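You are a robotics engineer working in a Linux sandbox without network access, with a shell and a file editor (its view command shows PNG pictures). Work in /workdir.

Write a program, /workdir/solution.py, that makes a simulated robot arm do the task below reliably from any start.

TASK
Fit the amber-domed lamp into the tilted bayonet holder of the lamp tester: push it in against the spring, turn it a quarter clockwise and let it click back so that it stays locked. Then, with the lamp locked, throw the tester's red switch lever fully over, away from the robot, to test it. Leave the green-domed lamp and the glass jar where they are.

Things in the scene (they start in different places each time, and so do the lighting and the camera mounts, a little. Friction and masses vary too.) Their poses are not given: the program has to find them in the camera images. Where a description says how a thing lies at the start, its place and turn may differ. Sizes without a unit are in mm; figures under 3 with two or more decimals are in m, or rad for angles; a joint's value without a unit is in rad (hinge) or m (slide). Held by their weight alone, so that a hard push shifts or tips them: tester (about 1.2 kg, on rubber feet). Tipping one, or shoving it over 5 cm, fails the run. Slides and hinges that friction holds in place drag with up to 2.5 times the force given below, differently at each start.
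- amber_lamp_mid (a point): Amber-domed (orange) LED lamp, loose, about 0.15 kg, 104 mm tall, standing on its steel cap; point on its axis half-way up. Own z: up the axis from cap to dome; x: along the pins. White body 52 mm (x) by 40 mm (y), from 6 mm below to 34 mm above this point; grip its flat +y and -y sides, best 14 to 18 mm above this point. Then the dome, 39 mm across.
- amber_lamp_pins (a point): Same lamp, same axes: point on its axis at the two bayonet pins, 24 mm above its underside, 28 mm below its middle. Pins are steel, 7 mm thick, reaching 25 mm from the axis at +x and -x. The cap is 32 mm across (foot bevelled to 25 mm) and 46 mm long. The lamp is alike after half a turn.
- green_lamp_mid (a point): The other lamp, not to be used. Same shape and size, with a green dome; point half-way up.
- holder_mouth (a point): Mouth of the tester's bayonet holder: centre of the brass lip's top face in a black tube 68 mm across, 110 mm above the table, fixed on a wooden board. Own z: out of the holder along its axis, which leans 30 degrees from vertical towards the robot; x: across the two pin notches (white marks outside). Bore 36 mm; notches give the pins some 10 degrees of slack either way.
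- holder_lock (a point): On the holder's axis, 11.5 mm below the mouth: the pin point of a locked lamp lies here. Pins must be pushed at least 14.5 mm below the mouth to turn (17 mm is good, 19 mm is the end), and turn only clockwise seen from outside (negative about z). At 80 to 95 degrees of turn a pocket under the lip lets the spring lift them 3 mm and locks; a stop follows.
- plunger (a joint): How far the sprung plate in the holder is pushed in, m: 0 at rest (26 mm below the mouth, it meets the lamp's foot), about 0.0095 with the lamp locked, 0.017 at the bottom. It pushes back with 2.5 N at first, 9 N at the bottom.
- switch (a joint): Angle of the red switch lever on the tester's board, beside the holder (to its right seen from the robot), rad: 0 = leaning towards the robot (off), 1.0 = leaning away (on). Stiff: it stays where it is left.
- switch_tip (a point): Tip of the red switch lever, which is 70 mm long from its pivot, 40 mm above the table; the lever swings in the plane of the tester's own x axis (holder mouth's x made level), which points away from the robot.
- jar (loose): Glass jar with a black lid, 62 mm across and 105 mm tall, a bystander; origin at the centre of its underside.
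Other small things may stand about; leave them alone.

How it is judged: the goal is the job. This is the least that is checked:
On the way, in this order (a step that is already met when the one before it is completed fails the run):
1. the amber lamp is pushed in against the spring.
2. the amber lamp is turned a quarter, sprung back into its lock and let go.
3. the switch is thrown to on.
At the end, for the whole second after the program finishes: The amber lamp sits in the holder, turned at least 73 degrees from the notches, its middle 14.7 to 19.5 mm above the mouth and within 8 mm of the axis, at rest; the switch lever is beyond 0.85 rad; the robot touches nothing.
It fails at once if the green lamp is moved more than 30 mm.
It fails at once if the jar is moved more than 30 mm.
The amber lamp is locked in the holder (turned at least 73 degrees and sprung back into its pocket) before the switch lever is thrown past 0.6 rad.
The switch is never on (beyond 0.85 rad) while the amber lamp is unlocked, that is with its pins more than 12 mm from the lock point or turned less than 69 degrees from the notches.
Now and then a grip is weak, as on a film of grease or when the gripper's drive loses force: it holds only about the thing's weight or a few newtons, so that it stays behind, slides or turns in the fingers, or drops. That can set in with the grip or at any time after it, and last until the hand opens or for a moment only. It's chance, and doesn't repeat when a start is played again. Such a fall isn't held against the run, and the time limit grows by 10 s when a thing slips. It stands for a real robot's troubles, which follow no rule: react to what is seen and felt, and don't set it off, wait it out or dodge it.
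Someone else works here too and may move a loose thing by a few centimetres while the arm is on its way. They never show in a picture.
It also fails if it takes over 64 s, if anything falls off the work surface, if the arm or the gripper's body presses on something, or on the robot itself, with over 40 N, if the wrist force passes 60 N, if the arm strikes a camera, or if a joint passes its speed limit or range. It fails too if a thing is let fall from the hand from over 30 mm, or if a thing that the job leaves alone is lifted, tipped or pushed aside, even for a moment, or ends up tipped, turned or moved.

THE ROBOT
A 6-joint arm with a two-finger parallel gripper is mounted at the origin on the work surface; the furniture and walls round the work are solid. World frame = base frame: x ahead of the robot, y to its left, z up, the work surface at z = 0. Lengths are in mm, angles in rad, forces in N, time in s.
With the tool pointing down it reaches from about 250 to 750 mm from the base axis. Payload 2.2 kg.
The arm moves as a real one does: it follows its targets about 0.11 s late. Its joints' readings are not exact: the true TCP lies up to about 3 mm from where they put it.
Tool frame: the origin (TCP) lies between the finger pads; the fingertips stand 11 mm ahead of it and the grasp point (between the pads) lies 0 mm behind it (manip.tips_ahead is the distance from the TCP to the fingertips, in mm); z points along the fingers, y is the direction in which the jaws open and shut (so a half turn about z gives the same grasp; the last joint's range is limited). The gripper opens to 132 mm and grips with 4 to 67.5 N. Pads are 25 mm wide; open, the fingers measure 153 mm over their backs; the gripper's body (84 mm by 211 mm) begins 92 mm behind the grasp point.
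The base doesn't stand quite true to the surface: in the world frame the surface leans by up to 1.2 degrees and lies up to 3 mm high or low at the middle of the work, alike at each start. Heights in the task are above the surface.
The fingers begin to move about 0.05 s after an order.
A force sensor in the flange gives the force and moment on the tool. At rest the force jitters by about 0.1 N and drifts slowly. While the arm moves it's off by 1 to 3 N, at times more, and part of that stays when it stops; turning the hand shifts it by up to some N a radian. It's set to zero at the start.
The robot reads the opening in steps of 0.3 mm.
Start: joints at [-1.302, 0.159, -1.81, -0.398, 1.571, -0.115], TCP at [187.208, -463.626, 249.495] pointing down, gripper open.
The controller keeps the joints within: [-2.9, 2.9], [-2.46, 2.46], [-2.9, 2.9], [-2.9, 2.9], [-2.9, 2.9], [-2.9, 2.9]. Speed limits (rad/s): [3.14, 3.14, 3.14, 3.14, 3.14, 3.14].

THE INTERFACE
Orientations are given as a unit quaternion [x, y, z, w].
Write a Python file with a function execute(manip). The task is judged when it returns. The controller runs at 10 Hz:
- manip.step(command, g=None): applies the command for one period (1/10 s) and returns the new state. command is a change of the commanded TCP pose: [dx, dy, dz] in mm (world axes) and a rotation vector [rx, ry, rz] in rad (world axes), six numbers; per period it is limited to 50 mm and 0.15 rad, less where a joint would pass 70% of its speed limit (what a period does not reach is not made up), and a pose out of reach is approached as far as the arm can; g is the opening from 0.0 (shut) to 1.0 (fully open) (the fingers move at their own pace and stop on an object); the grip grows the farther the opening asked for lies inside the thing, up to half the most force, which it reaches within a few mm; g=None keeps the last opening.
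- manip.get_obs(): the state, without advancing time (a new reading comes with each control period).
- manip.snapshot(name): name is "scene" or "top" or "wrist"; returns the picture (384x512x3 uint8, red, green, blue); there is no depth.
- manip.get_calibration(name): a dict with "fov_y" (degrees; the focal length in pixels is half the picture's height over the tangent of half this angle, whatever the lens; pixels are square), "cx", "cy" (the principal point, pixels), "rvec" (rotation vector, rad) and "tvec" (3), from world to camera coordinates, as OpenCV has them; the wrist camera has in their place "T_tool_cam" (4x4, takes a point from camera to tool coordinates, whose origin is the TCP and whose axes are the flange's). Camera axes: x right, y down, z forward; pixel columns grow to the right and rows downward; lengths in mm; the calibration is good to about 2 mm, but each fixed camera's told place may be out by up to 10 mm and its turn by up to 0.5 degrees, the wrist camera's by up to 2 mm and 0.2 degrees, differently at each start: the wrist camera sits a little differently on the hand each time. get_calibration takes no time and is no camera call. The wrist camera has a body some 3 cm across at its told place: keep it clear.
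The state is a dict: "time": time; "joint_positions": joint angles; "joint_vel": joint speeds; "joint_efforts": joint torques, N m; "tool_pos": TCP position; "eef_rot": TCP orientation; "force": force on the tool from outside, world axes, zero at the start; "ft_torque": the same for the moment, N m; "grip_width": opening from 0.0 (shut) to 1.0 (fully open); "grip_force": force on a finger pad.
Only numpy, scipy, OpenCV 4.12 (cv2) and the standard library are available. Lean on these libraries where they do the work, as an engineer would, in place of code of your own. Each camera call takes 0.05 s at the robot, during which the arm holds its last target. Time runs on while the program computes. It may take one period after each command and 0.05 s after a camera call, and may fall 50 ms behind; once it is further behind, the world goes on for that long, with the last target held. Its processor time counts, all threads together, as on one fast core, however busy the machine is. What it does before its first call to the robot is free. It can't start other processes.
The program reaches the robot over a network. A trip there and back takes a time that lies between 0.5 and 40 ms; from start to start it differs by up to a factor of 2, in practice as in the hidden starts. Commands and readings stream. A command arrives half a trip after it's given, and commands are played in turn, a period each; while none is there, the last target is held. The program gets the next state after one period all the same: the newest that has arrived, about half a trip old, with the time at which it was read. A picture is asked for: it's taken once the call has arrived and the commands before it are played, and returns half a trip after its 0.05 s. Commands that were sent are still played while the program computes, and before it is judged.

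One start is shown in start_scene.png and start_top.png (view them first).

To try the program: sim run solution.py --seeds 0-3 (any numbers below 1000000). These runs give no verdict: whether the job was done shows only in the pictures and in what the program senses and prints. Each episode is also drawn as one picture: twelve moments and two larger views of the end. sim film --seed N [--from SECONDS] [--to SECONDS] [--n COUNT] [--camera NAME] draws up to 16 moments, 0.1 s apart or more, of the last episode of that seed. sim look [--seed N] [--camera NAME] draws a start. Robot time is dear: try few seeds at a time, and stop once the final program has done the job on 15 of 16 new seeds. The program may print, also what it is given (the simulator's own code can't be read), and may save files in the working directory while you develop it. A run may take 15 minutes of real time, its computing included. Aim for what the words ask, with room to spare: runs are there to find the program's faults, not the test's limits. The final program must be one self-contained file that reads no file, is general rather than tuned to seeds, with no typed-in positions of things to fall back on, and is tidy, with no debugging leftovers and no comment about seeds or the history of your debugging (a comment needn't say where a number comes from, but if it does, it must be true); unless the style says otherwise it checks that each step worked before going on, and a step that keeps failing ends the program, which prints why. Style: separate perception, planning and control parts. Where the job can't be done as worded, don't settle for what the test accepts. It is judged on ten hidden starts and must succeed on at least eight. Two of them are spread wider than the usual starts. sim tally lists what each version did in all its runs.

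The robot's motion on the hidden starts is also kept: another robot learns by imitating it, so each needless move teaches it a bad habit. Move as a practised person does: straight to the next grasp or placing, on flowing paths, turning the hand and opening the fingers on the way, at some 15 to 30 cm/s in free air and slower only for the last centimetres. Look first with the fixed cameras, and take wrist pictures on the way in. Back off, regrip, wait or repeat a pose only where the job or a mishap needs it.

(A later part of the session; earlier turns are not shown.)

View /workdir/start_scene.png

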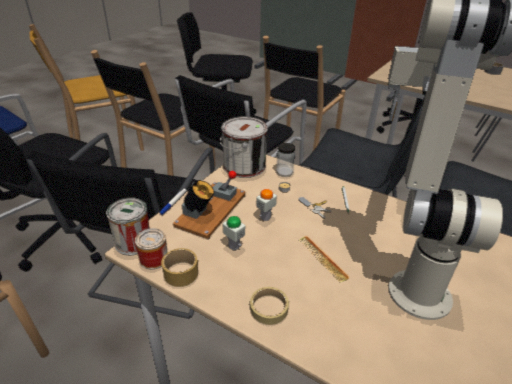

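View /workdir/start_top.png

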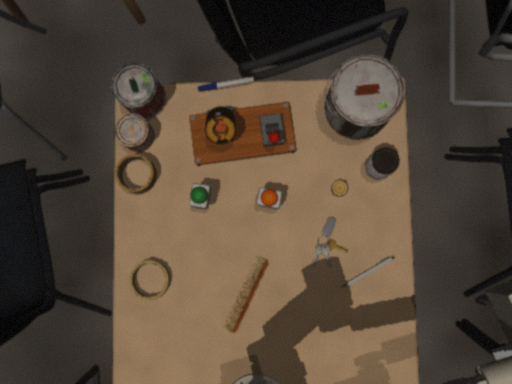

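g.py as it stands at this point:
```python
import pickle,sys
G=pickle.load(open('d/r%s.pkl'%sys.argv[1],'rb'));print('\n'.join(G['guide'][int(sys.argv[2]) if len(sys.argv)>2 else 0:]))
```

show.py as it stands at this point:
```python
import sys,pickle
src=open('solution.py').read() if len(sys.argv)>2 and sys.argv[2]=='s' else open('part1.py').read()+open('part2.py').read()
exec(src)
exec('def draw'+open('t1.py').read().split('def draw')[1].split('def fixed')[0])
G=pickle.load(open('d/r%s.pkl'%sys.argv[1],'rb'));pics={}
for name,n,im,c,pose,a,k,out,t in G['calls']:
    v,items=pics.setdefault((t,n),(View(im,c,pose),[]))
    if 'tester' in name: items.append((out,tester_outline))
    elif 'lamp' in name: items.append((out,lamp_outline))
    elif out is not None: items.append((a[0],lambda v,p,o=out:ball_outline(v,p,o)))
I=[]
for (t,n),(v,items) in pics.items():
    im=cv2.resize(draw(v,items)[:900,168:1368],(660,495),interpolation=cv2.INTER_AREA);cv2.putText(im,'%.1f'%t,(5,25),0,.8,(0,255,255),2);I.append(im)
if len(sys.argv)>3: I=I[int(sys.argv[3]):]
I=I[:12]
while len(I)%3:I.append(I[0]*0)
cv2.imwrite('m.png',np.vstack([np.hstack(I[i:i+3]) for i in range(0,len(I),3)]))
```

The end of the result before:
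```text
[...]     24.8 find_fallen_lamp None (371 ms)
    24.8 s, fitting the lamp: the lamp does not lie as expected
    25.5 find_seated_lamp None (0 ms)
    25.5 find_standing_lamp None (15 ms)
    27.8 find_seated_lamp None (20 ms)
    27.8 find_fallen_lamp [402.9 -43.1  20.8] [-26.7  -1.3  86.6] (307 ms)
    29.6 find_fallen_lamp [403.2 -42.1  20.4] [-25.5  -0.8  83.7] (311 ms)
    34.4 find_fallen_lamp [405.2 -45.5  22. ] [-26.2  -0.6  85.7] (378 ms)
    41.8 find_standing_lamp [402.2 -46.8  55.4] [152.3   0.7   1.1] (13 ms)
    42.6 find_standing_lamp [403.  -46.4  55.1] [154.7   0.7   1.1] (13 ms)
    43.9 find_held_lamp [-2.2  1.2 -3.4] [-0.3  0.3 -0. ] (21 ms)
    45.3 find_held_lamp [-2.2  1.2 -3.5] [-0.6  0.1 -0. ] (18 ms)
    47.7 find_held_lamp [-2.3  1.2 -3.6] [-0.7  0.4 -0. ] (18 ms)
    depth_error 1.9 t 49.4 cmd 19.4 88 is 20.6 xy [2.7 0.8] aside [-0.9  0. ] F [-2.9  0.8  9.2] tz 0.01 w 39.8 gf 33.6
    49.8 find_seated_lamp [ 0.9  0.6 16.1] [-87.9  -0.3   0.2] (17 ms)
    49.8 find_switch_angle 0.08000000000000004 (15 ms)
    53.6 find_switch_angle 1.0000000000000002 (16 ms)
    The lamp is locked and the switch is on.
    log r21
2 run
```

```bash
cd /workdir; sim film --seed 16 --from 24.5 --to 28.3 --n 16; python3 g.py 19 | sed -n '8,22p;28,50p'; grep track_tester last.txt | sed -n '1,30p'; python3 - <<'E'
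import pickle,numpy as np
S=pickle.load(open('d/r19.pkl','rb'))['steps']
for c,g,o in S:
  if 24.5<o['time']<28:print(round(o['time'],2),c.round(2),o['tool_pos'].round(1),o['force'].round(1),round(o['grip_width']*132,1),round(o['grip_force'],1),o['joint_positions'].round(2),np.abs(o['joint_vel']).max().round(2))
E
```

View /workdir/pics/part_2_16.png

```text
picture: /workdir/pics/part_2_16.png
t 7.9 cmd 7.0 0 is -1.0 xy [2.6 1. ] aside [ 1.3 -0.3] F [ 6.2 -3.9  0.5] tz 0.05 w 39.8 gf 33.8
t 8.0 cmd 11.5 0 is 3.5 xy [2.8 1.3] aside [ 1.5 -0.4] F [ 4.5 -4.1  4.1] tz 0.04 w 39.8 gf 33.8
t 8.1 cmd 16.0 0 is 7.7 xy [3.4 1.4] aside [ 1.6 -0.4] F [ 3.8 -1.8  6.1] tz 0.04 w 39.8 gf 33.8
t 8.2 cmd 17.8 0 is 12.1 xy [3.6 1.4] aside [ 1.8 -0.4] F [ 4.3 -3.   8. ] tz 0.05 w 39.8 gf 33.8
t 8.3 cmd 19.3 0 is 15.0 xy [3.7 1.4] aside [ 1.8 -0.4] F [ 2.9 -2.2  9.8] tz 0.03 w 39.8 gf 33.8
t 8.4 cmd 20.8 0 is 16.7 xy [3.7 1.4] aside [ 1.8 -0.4] F [ 2.1 -2.2  9.9] tz 0.01 w 39.8 gf 33.8
t 8.5 cmd 22.3 0 is 18.2 xy [3.8 1.4] aside [ 1.8 -0.4] F [ 2.2 -2.4 10.4] tz 0.03 w 39.8 gf 33.8
t 8.6 cmd 23.8 0 is 18.9 xy [4.4 1.6] aside [ 1.8 -0.4] F [-1.1 -2.1 20.8] tz 0.02 w 39.8 gf 33.8
t 13.0 cmd 6.5 0 is 3.3 xy [-1.1  1.9] aside [ 0.  -0.2] F [ 1.5 -4.3  2.8] tz 0.05 w 39.8 gf 33.7
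t 13.1 cmd 11.0 0 is 3.7 xy [-0.   1.8] aside [ 0.  -0.2] F [-1.9 -3.2  3.5] tz 0.04 w 39.8 gf 33.7
t 13.2 cmd 15.5 0 is 7.2 xy [0.1 1.7] aside [ 0.  -0.2] F [-0.5 -2.2  3.7] tz 0.06 w 39.8 gf 33.7
t 13.3 cmd 17.6 0 is 12.0 xy [0.3 1.5] aside [ 0.  -0.2] F [-1.   0.1  5.2] tz 0.06 w 39.8 gf 33.7
t 13.4 cmd 19.1 0 is 15.4 xy [0.5 1.2] aside [ 0.  -0.2] F [-1.8  1.1  7. ] tz 0.04 w 39.8 gf 33.7
t 13.5 cmd 20.6 0 is 17.4 xy [0.7 0.8] aside [ 0.  -0.2] F [-0.   1.   7.6] tz 0.05 w 39.8 gf 33.7
t 13.6 cmd 22.1 0 is 18.9 xy [0.9 0.5] aside [ 0.  -0.2] F [ 0.2 -0.1  8.9] tz 0.06 w 39.8 gf 33.7
t 14.3 cmd 18.9 22 is 20.5 xy [ 2.2 -0.7] aside [ 0.  -0.2] F [-0.1  0.1  1.5] tz 0.02 w 40.1 gf 0.0
t 14.4 cmd 18.9 30 is 20.6 xy [ 2.2 -0.8] aside [ 0.  -0.2] F [ 0.3 -0.4  0. ] tz 0.02 w 40.1 gf 0.0
t 14.6 cmd 18.9 37 is 20.7 xy [ 1.7 -0.8] aside [ 0.  -0.2] F [ 0.4  0.5 -0.8] tz -0.01 w 40.1 gf 0.0
t 14.7 cmd 18.9 45 is 20.9 xy [ 1.2 -0.8] aside [ 0.  -0.2] F [ 0.5 -0.4  1.1] tz -0.01 w 40.1 gf 0.0
t 14.8 cmd 18.9 52 is 21.0 xy [ 0.9 -0.9] aside [ 0.  -0.2] F [ 0.5  0.5 -0.1] tz -0.02 w 40.1 gf 0.0
t 14.8 cmd 18.9 60 is 20.8 xy [ 1.  -0.9] aside [ 0.  -0.2] F [ 0.9 -0.4  1.6] tz -0.02 w 40.1 gf 0.0
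t 14.9 cmd 18.9 67 is 20.5 xy [ 1.3 -0.9] aside [ 0.  -0.2] F [0.1 0.  1. ] tz -0.01 w 40.1 gf 0.0
t 15.1 cmd 18.9 74 is 20.1 xy [ 1.6 -0.9] aside [ 0.  -0.2] F [-0.1 -0.5  0.3] tz -0.01 w 40.1 gf 0.0
t 15.2 cmd 18.9 81 is 19.7 xy [ 1.9 -0.9] aside [ 0.  -0.2] F [-0.2 -0.9  1.6] tz 0.00 w 40.1 gf 0.0
t 15.2 cmd 18.9 85 is 19.4 xy [ 2.2 -0.9] aside [ 0.  -0.2] F [-0.6 -0.5  2.1] tz -0.01 w 40.1 gf 0.0
t 15.3 cmd 18.9 87 is 19.1 xy [ 2.5 -0.9] aside [ 0.  -0.2] F [-0.3  0.2  1.1] tz 0.01 w 40.1 gf 0.0
t 15.4 cmd 18.9 88 is 19.0 xy [ 2.6 -0.9] aside [ 0.  -0.2] F [-0.2 -0.3  0.4] tz 0.01 w 40.1 gf 0.0
t 15.6 cmd 18.9 88 is 18.9 xy [ 2.5 -0.9] aside [ 0.  -0.2] F [ 0.6 -0.7  0.7] tz 0.02 w 40.1 gf 0.0
    2.0 track_tester None (7 ms)
    2.8 track_tester [624.1  67.4 111.3] [-9.9 -0.2 -1.2] (7 ms)
    6.1 track_tester [624.6  68.1 112.4] [-9.9 -0.2 -1.2] (4 ms)
    7.2 track_tester [624.5  67.6 113. ] [-9.8 -0.2 -1.2] (3 ms)
    25.0 track_tester [624.6  68.3 113.1] [-9.9 -0.2 -1.2] (8 ms)
    29.5 track_tester [625.5  69.3 113.8] [-9.6 -0.3 -1.3] (3 ms)
    33.2 track_tester [626.7  68.7 114. ] [-9.4 -0.3 -1.3] (6 ms)
    1.9 track_tester [625.5  34.4 108.8] [-9.3 -0.3  0.4] (4 ms)
    6.0 track_tester None (7 ms)
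    6.0 track_tester [623.9  28.2 112.9] [-10.5  -0.4  -1.1] (3 ms)
    7.2 track_tester [623.3  27.6 112.9] [-10.5  -0.4  -1.2] (7 ms)
    15.8 track_tester None (6 ms)
    15.8 track_tester None (3 ms)
    18.2 track_tester [623.7  27.8 112.9] [-10.4  -0.4  -1.2] (3 ms)
    25.5 track_tester None (3 ms)
    25.5 track_tester None (3 ms)
    27.8 track_tester [623.8  27.6 112.7] [-10.5  -0.4  -1.2] (6 ms)
    45.3 track_tester [624.9  29.  113.2] [-10.4  -0.4  -1.2] (3 ms)
    49.8 track_tester [624.1  28.9 113.8] [-10.4  -0.4  -1.3] (8 ms)
    53.6 track_tester [624.2  28.5 114. ] [-10.5  -0.4  -1.3] (7 ms)
24.56 [ 0.    0.   -1.12  0.   -0.   -0.  ] [325.1 103.   59. ] [ 0.7  0.3 -3.1] 39.8 33.4 [ 0.15  0.32 -2.64 -1.39  1.55  1.1 ] 0.47
24.66 [ 0.  0. -3.  0. -0. -0.] [325.2 103.   54.8] [ 0.9  0.1 -0.7] 39.8 33.4 [ 0.16  0.35 -2.64 -1.41  1.55  1.1 ] 0.22
24.76 [ 0.  0. -3.  0. -0. -0.] [326.6 103.   53.1] [ 1.9  0.1 -0.8] 39.8 33.4 [ 0.16  0.36 -2.64 -1.44  1.55  1.1 ] 0.22
24.86 [ 0.  0. -3.  0. -0. -0.] [326.4 103.3  50. ] [ 1.  -0.4 -0.5] 39.8 33.4 [ 0.16  0.38 -2.65 -1.46  1.55  1.1 ] 0.2
24.96 [ 0.  0. -3.  0. -0. -0.] [326.  103.4  46.5] [ 0.9 -0.4 -1.5] 39.8 33.4 [ 0.16  0.4  -2.65 -1.48  1.55  1.1 ] 0.21
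25.06 [ 0.  0. -3.  0. -0. -0.] [325.8 103.5  43.2] [ 0.9 -0.2 -1.2] 39.8 33.4 [ 0.16  0.42 -2.65 -1.5   1.55  1.1 ] 0.21
25.16 [ 0.  0. -2.  0. -0. -0.] [325.7 103.5  40.1] [ 0.8  0.  -0.5] 39.8 33.4 [ 0.16  0.43 -2.66 -1.52  1.55  1.1 ] 0.18
25.26 [ 0.  0.  0.  0. -0. -0.] [325.4 103.5  37.5] [ 0.7 -0.1 -1.1] 39.8 33.4 [ 0.16  0.45 -2.66 -1.53  1.55  1.1 ] 0.1
25.36 [ 0.  0.  0.  0. -0. -0.] [325.4 103.5  36.6] [ 0.3 -0.3  0. ] 41.0 0.0 [ 0.16  0.45 -2.66 -1.54  1.55  1.1 ] 0.03
25.46 [ 0.  0.  0.  0. -0. -0.] [325.8 103.5  36.8] [ 0.3 -0.4  0.5] 58.6 0.0 [ 0.16  0.45 -2.66 -1.54  1.55  1.1 ] 0.0
25.72 [-0.04  0.02 -0.06 -0.01 -0.01  0.  ] [325.9 103.4  36.9] [ 0.8 -0.6  0.4] 64.0 0.0 [ 0.16  0.45 -2.66 -1.54  1.55  1.1 ] 0.04
25.82 [-0.12  0.07 -0.18 -0.03 -0.02  0.  ] [326.3 103.2  37.3] [ 0.4 -0.3 -0. ] 64.0 0.0 [ 0.16  0.46 -2.66 -1.55  1.54  1.11] 0.21
25.92 [-0.19  0.12 -0.29 -0.04 -0.03  0.  ] [326.4 103.   37.3] [ 1.6 -0.3  0.1] 64.0 0.0 [ 0.18  0.47 -2.67 -1.58  1.52  1.12] 0.45
26.02 [-0.27  0.17 -0.41 -0.06 -0.05  0.  ] [326.4 102.9  37.1] [ 1.5 -1.   1. ] 64.0 0.0 [ 0.21  0.49 -2.68 -1.64  1.47  1.15] 0.69
26.12 [-0.31  0.2  -0.47 -0.07 -0.05  0.  ] [326.2 102.9  36.8] [0.8 0.5 1.5] 64.0 0.0 [ 0.25  0.53 -2.7  -1.72  1.41  1.19] 0.85
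26.22 [-0.31  0.2  -0.47 -0.07 -0.05  0.  ] [325.7 103.1  36.1] [ 1.8 -0.8  2. ] 64.0 0.0 [ 0.31  0.58 -2.72 -1.81  1.34  1.24] 0.86
26.32 [-0.31  0.2  -0.47 -0.07 -0.05  0.  ] [325.1 103.3  35.4] [ 2.9 -0.6  2.3] 64.0 0.0 [ 0.37  0.64 -2.73 -1.89  1.25  1.3 ] 0.85
26.42 [-0.31  0.2  -0.47 -0.07 -0.05  0.  ] [324.6 103.6  34.8] [ 0.8 -0.1  2.4] 64.0 0.0 [ 0.43  0.7  -2.74 -1.95  1.17  1.35] 0.87
26.52 [-0.31  0.2  -0.47 -0.07 -0.05  0.  ] [324.2 103.8  34.2] [ 2.1 -1.   2.7] 64.0 0.0 [ 0.49  0.76 -2.74 -2.01  1.08  1.41] 0.88
26.62 [-0.27  0.17 -0.42 -0.06 -0.05  0.  ] [322.7 103.5  33.5] [ 1.8 -0.5  3.3] 64.0 0.0 [ 0.55  0.81 -2.74 -2.04  0.99  1.46] 0.83
26.72 [-0.2   0.12 -0.3  -0.04 -0.03  0.  ] [320.4 102.6  32.6] [1.5 0.3 3.3] 64.0 0.0 [ 0.6   0.86 -2.74 -2.05  0.91  1.52] 0.7
26.82 [-0.12  0.08 -0.18 -0.03 -0.02  0.  ] [320.5 103.3  32.6] [2.6 0.2 5. ] 64.0 0.0 [ 0.64  0.89 -2.74 -2.05  0.85  1.56] 0.5
26.92 [-0.04  0.03 -0.06 -0.01 -0.01  0.  ] [321.2 104.4  33.3] [ 2.3 -0.   4.2] 64.0 0.0 [ 0.66  0.91 -2.73 -2.05  0.81  1.59] 0.29
27.02 [-0.  0. -0. -0. -0.  0.] [321.3 104.6  33. ] [ 1.2 -0.3  4.6] 64.0 0.0 [ 0.67  0.91 -2.72 -2.04  0.79  1.61] 0.12
27.12 [ 0.  0.  0. -0.  0.  0.] [322. 105.  33.] [1.4 0.2 4.9] 62.8 0.0 [ 0.68  0.92 -2.72 -2.04  0.79  1.61] 0.03
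27.22 [ 0.  0.  0. -0.  0.  0.] [322.5 105.   33. ] [1.7 0.4 4.4] 42.5 1.8 [ 0.68  0.92 -2.72 -2.03  0.78  1.62] 0.04
27.32 [ 0.  0.  0. -0.  0.  0.] [322.7 105.1  33. ] [ 0.4 -0.3  6.2] 39.8 33.6 [ 0.68  0.92 -2.72 -2.03  0.78  1.62] 0.01
27.42 [ 0.    0.    4.67 -0.    0.    0.  ] [322.8 105.   32.9] [1.  1.  8.9] 39.8 33.6 [ 0.68  0.92 -2.72 -2.03  0.78  1.62] 0.05
27.52 [ 0.  0. 14. -0.  0.  0.] [321.8 104.2  33.3] [1.8 0.1 2.8] 39.8 6.1 [ 0.68  0.9  -2.72 -2.01  0.78  1.62] 0.4
27.62 [ 8.000e-02 -9.000e-02  2.167e+01  1.000e-02  1.000e-02 -0.000e+00] [322.9 105.   42.7] [2.9 0.1 3.4] 39.8 5.6 [ 0.68  0.84 -2.72 -1.95  0.78  1.62] 0.88
27.72 [ 0.25 -0.28 18.64  0.03  0.02 -0.  ] [323.1 106.8  60.4] [0.3 1.5 3.8] 39.8 5.6 [ 0.68  0.73 -2.72 -1.84  0.79  1.61] 1.32
27.82 [ 0.43 -0.48  9.24  0.04  0.03 -0.  ] [323.1 108.   80.3] [2.1 0.8 4.4] 33.5 0.0 [ 0.67  0.59 -2.72 -1.73  0.81  1.59] 1.28
27.92 [-3.800e-01  3.120e+00 -1.953e+01 -6.000e-02 -4.000e-02  1.000e-02] [323.3 107.2  94.7] [ 1.2 -1.8  7.9] 32.3 0.0 [ 0.64  0.49 -2.72 -1.65  0.85  1.56] 0.43
```

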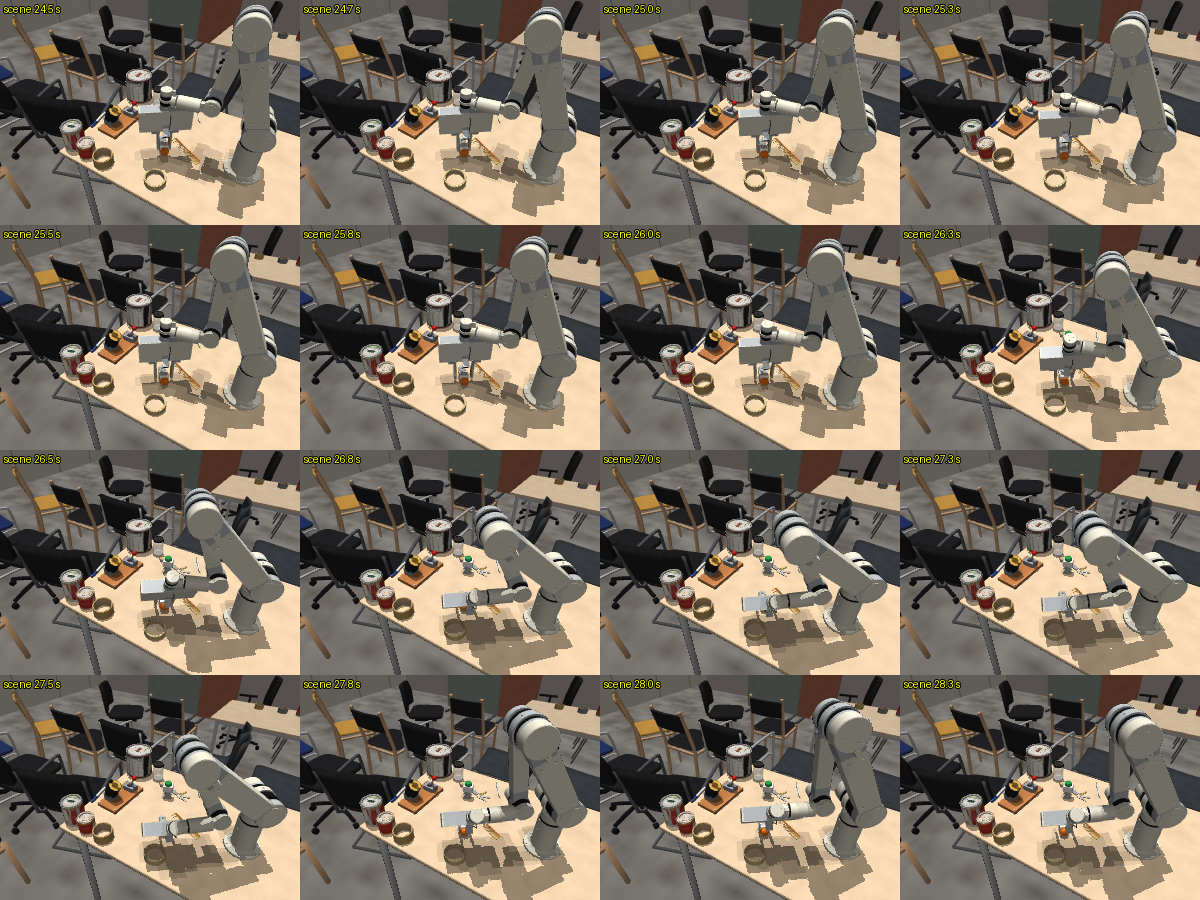

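```bash
cd /workdir; python3 g.py 19 | sed -n '1,9p'; cat > t8.py <<'E'
exec(open('solution.py').read());import pickle,glob
of=fit
def fit(*a):
    global sh;o=of(*a);sh=o[1];return o
for r in range(3,len(glob.glob('d/r*'))):
  G=pickle.load(open('d/r%d.pkl'%r,'rb'));cs=[x for x in G['calls'] if x[0]=='track_tester']
  ref=[x[7] for x in cs if x[7] is not None][1]
  for name,n,im,c,pose,a,k,out,t in cs[:3]:
    o=track_tester(View(im,c,pose),*a,**k)
    if t<7.5:print(r,round(t,1),np.round(sh,1),None if o is None else (difference(ref,o)*[1,1,1,57,57,57]).round(1))
E
python3 t8.py; python3 show.py 19 s 3
```

View /workdir/m.png

```text
t 7.2 cmd -24.5 0 is -30.0 xy [ 0.4 -0.7] aside [0. 0.] F [-0.4 -0.5  0.5] tz 0.05 w 39.8 gf 33.8
t 7.3 cmd -20.0 0 is -27.1 xy [ 1.  -0.5] aside [0. 0.] F [-0.2 -0.   0.8] tz 0.05 w 39.8 gf 33.7
t 7.4 cmd -15.5 0 is -22.6 xy [ 0.8 -0.3] aside [0. 0.] F [0.1 0.4 0. ] tz 0.06 w 39.8 gf 33.8
t 7.5 cmd -11.0 0 is -18.8 xy [2.  0.1] aside [0. 0.] F [ 1.6 -0.2  3.8] tz 0.04 w 39.8 gf 33.7
t 7.6 cmd -6.5 0 is -14.6 xy [2.7 0.3] aside [0.2 0. ] F [ 4.4 -0.3  1. ] tz 0.04 w 39.8 gf 33.8
t 7.7 cmd -2.0 0 is -10.1 xy [2.6 0.5] aside [0.6 0. ] F [ 6.4 -2.9  1.1] tz 0.05 w 39.8 gf 33.8
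t 7.8 cmd 2.5 0 is -5.6 xy [2.6 0.7] aside [ 1.  -0.2] F [ 6.2 -4.5  1. ] tz 0.04 w 39.8 gf 33.8
t 7.9 cmd 7.0 0 is -1.0 xy [2.6 1. ] aside [ 1.3 -0.3] F [ 6.2 -3.9  0.5] tz 0.05 w 39.8 gf 33.8
t 8.0 cmd 11.5 0 is 3.5 xy [2.8 1.3] aside [ 1.5 -0.4] F [ 4.5 -4.1  4.1] tz 0.04 w 39.8 gf 33.8
3 2.3 [1.  0.8 0.9 0.4 0.9] [-0.4  0.2 -0.3 -0.  -0.1 -0. ]
3 5.9 [0.7 0.7 1.  1.  1. ] [0. 0. 0. 0. 0. 0.]
4 2.3 [0.2 0.8 1.  0.  0.9] None
4 3.1 [1.  1.  0.  0.8 0.4] [-1.1  0.2 -0.8  0.   0.  -0. ]
4 6.4 [0.7 0.7 1.  1.  0.9] [0. 0. 0. 0. 0. 0.]
5 2.6 [0.2 1.  0.  0.4 0. ] None
5 3.4 [0.4 1.  0.8 0.5 0. ] [ 0.2  0.1 -0.1  0.1  0.1  0.1]
5 6.0 [0.7 0.3 1.  1.  1. ] [0. 0. 0. 0. 0. 0.]
6 2.6 [1.  0.8 1.  0.3 1. ] [-0.7  1.9  0.9 -0.  -0.1  0.5]
6 7.0 [0.6 0.6 1.  1.  1. ] [0. 0. 0. 0. 0. 0.]
7 1.8 [0. 0. 1. 0. 0.] None
7 2.6 [1.  0.9 1.  0.9 0.9] [-2.   1.3 -1.5  0.1 -0.  -0. ]
7 5.7 [0.7 0.6 0.9 1.  1. ] [0. 0. 0. 0. 0. 0.]
8 2.1 [0.8 1.  1.  0.  1. ] [-1.1  2.6 -1.6 -0.  -0.   0.3]
8 5.7 [0.6 0.7 1.  1.  1. ] [0. 0. 0. 0. 0. 0.]
9 1.9 [0.2 0.8 1.  0.  0. ] None
9 2.6 [0.9 1.  1.  0.  1. ] [-0.3 -0.2 -1.   0.   0.   0. ]
9 5.4 [0.6 0.8 1.  1.  0.9] [0. 0. 0. 0. 0. 0.]
10 2.5 [1.  1.  0.8 1.  0.9] [ 0.3  1.  -0.4  0.   0.   0.1]
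10 6.2 [0.6 0.1 1.  1.  1. ] [0. 0. 0. 0. 0. 0.]
11 2.4 [0.9 1.  1.  0.4 0.8] [-1.1  1.6 -0.3  0.   0.   0.1]
11 6.1 [0.6 0.2 1.  1.  1. ] [0. 0. 0. 0. 0. 0.]
12 1.7 [0.  0.  1.  0.3 0.8] None
12 2.5 [0.8 0.7 1.  0.  1. ] [-2.1  0.8 -2.9  0.1 -0.   0.3]
12 5.7 [0.7 0.8 1.  1.  1. ] [0. 0. 0. 0. 0. 0.]
13 1.7 [0.  1.  1.  0.  0.9] None
13 2.5 [1.  1.  0.9 0.  0. ] [-0.6  0.2 -1.7  0.  -0.   0.3]
13 5.4 [0.7 0.8 1.  1.  1. ] [0. 0. 0. 0. 0. 0.]
14 2.2 [0.1 1.  1.  0.  0. ] None
14 3.1 [1.  1.  1.  1.  0.8] [-0.6 -0.3 -1.1  0.1  0.   0.1]
14 6.2 [0.7 1.  1.  1.  1. ] [0. 0. 0. 0. 0. 0.]
15 2.4 [1.  0.9 0.9 0.1 0.9] [-0.7  1.2 -0.8 -0.   0.   0.2]
15 5.6 [0.2 0.8 0.  0.6 0. ] None
15 5.6 [0.1 0.8 0.  0.6 0.1] None
16 2.4 [0.  0.  0.8 0.  0. ] None
16 3.1 [0.2 0.9 0.7 0.  0. ] None
16 6.1 [0.6 0.  1.  1.  1. ] [-0.4 -0.4  0.5 -0.  -0.  -0.1]
17 1.9 [0.3 1.  0.9 0.  0.9] None
17 2.6 [1.  1.  1.  0.3 1. ] [-0.7 -0.7 -0.9  0.  -0.1  0. ]
18 1.8 [0.2 0.7 1.  0.  0.8] None
18 2.6 [1.  0.  1.  0.4 1. ] [ 1.7 -1.3 -1.3  1.2  0.5  0. ]
18 7.4 [0.  0.1 0.5 0.  0.6] None
19 2.4 [0.  0.  0.1 0.  0. ] None
19 3.2 [0.3 1.  0.  0.8 0. ] None
19 6.4 [0.7 1.  1.  1.  1. ] [-2.  -0.4  0.1 -0.   0.   0.2]
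20 2.0 [0.2 1.  1.  0.  0. ] None
20 2.8 [0.8 1.  1.  0.  0.8] [-0.4 -0.6 -1.1  0.   0.   0.1]
20 6.1 [1.  0.3 1.  1.  1. ] [0. 0. 0. 0. 0. 0.]
21 1.9 [0.6 0.8 0.8 0.  0.6] [ 1.6  6.2 -4.1  1.4 -0.1  1.2]
21 6.0 [1.  0.  0.2 0.3 0.2] None
21 6.0 [1. 0. 1. 1. 1.] [0. 0. 0. 0. 0. 0.]
```

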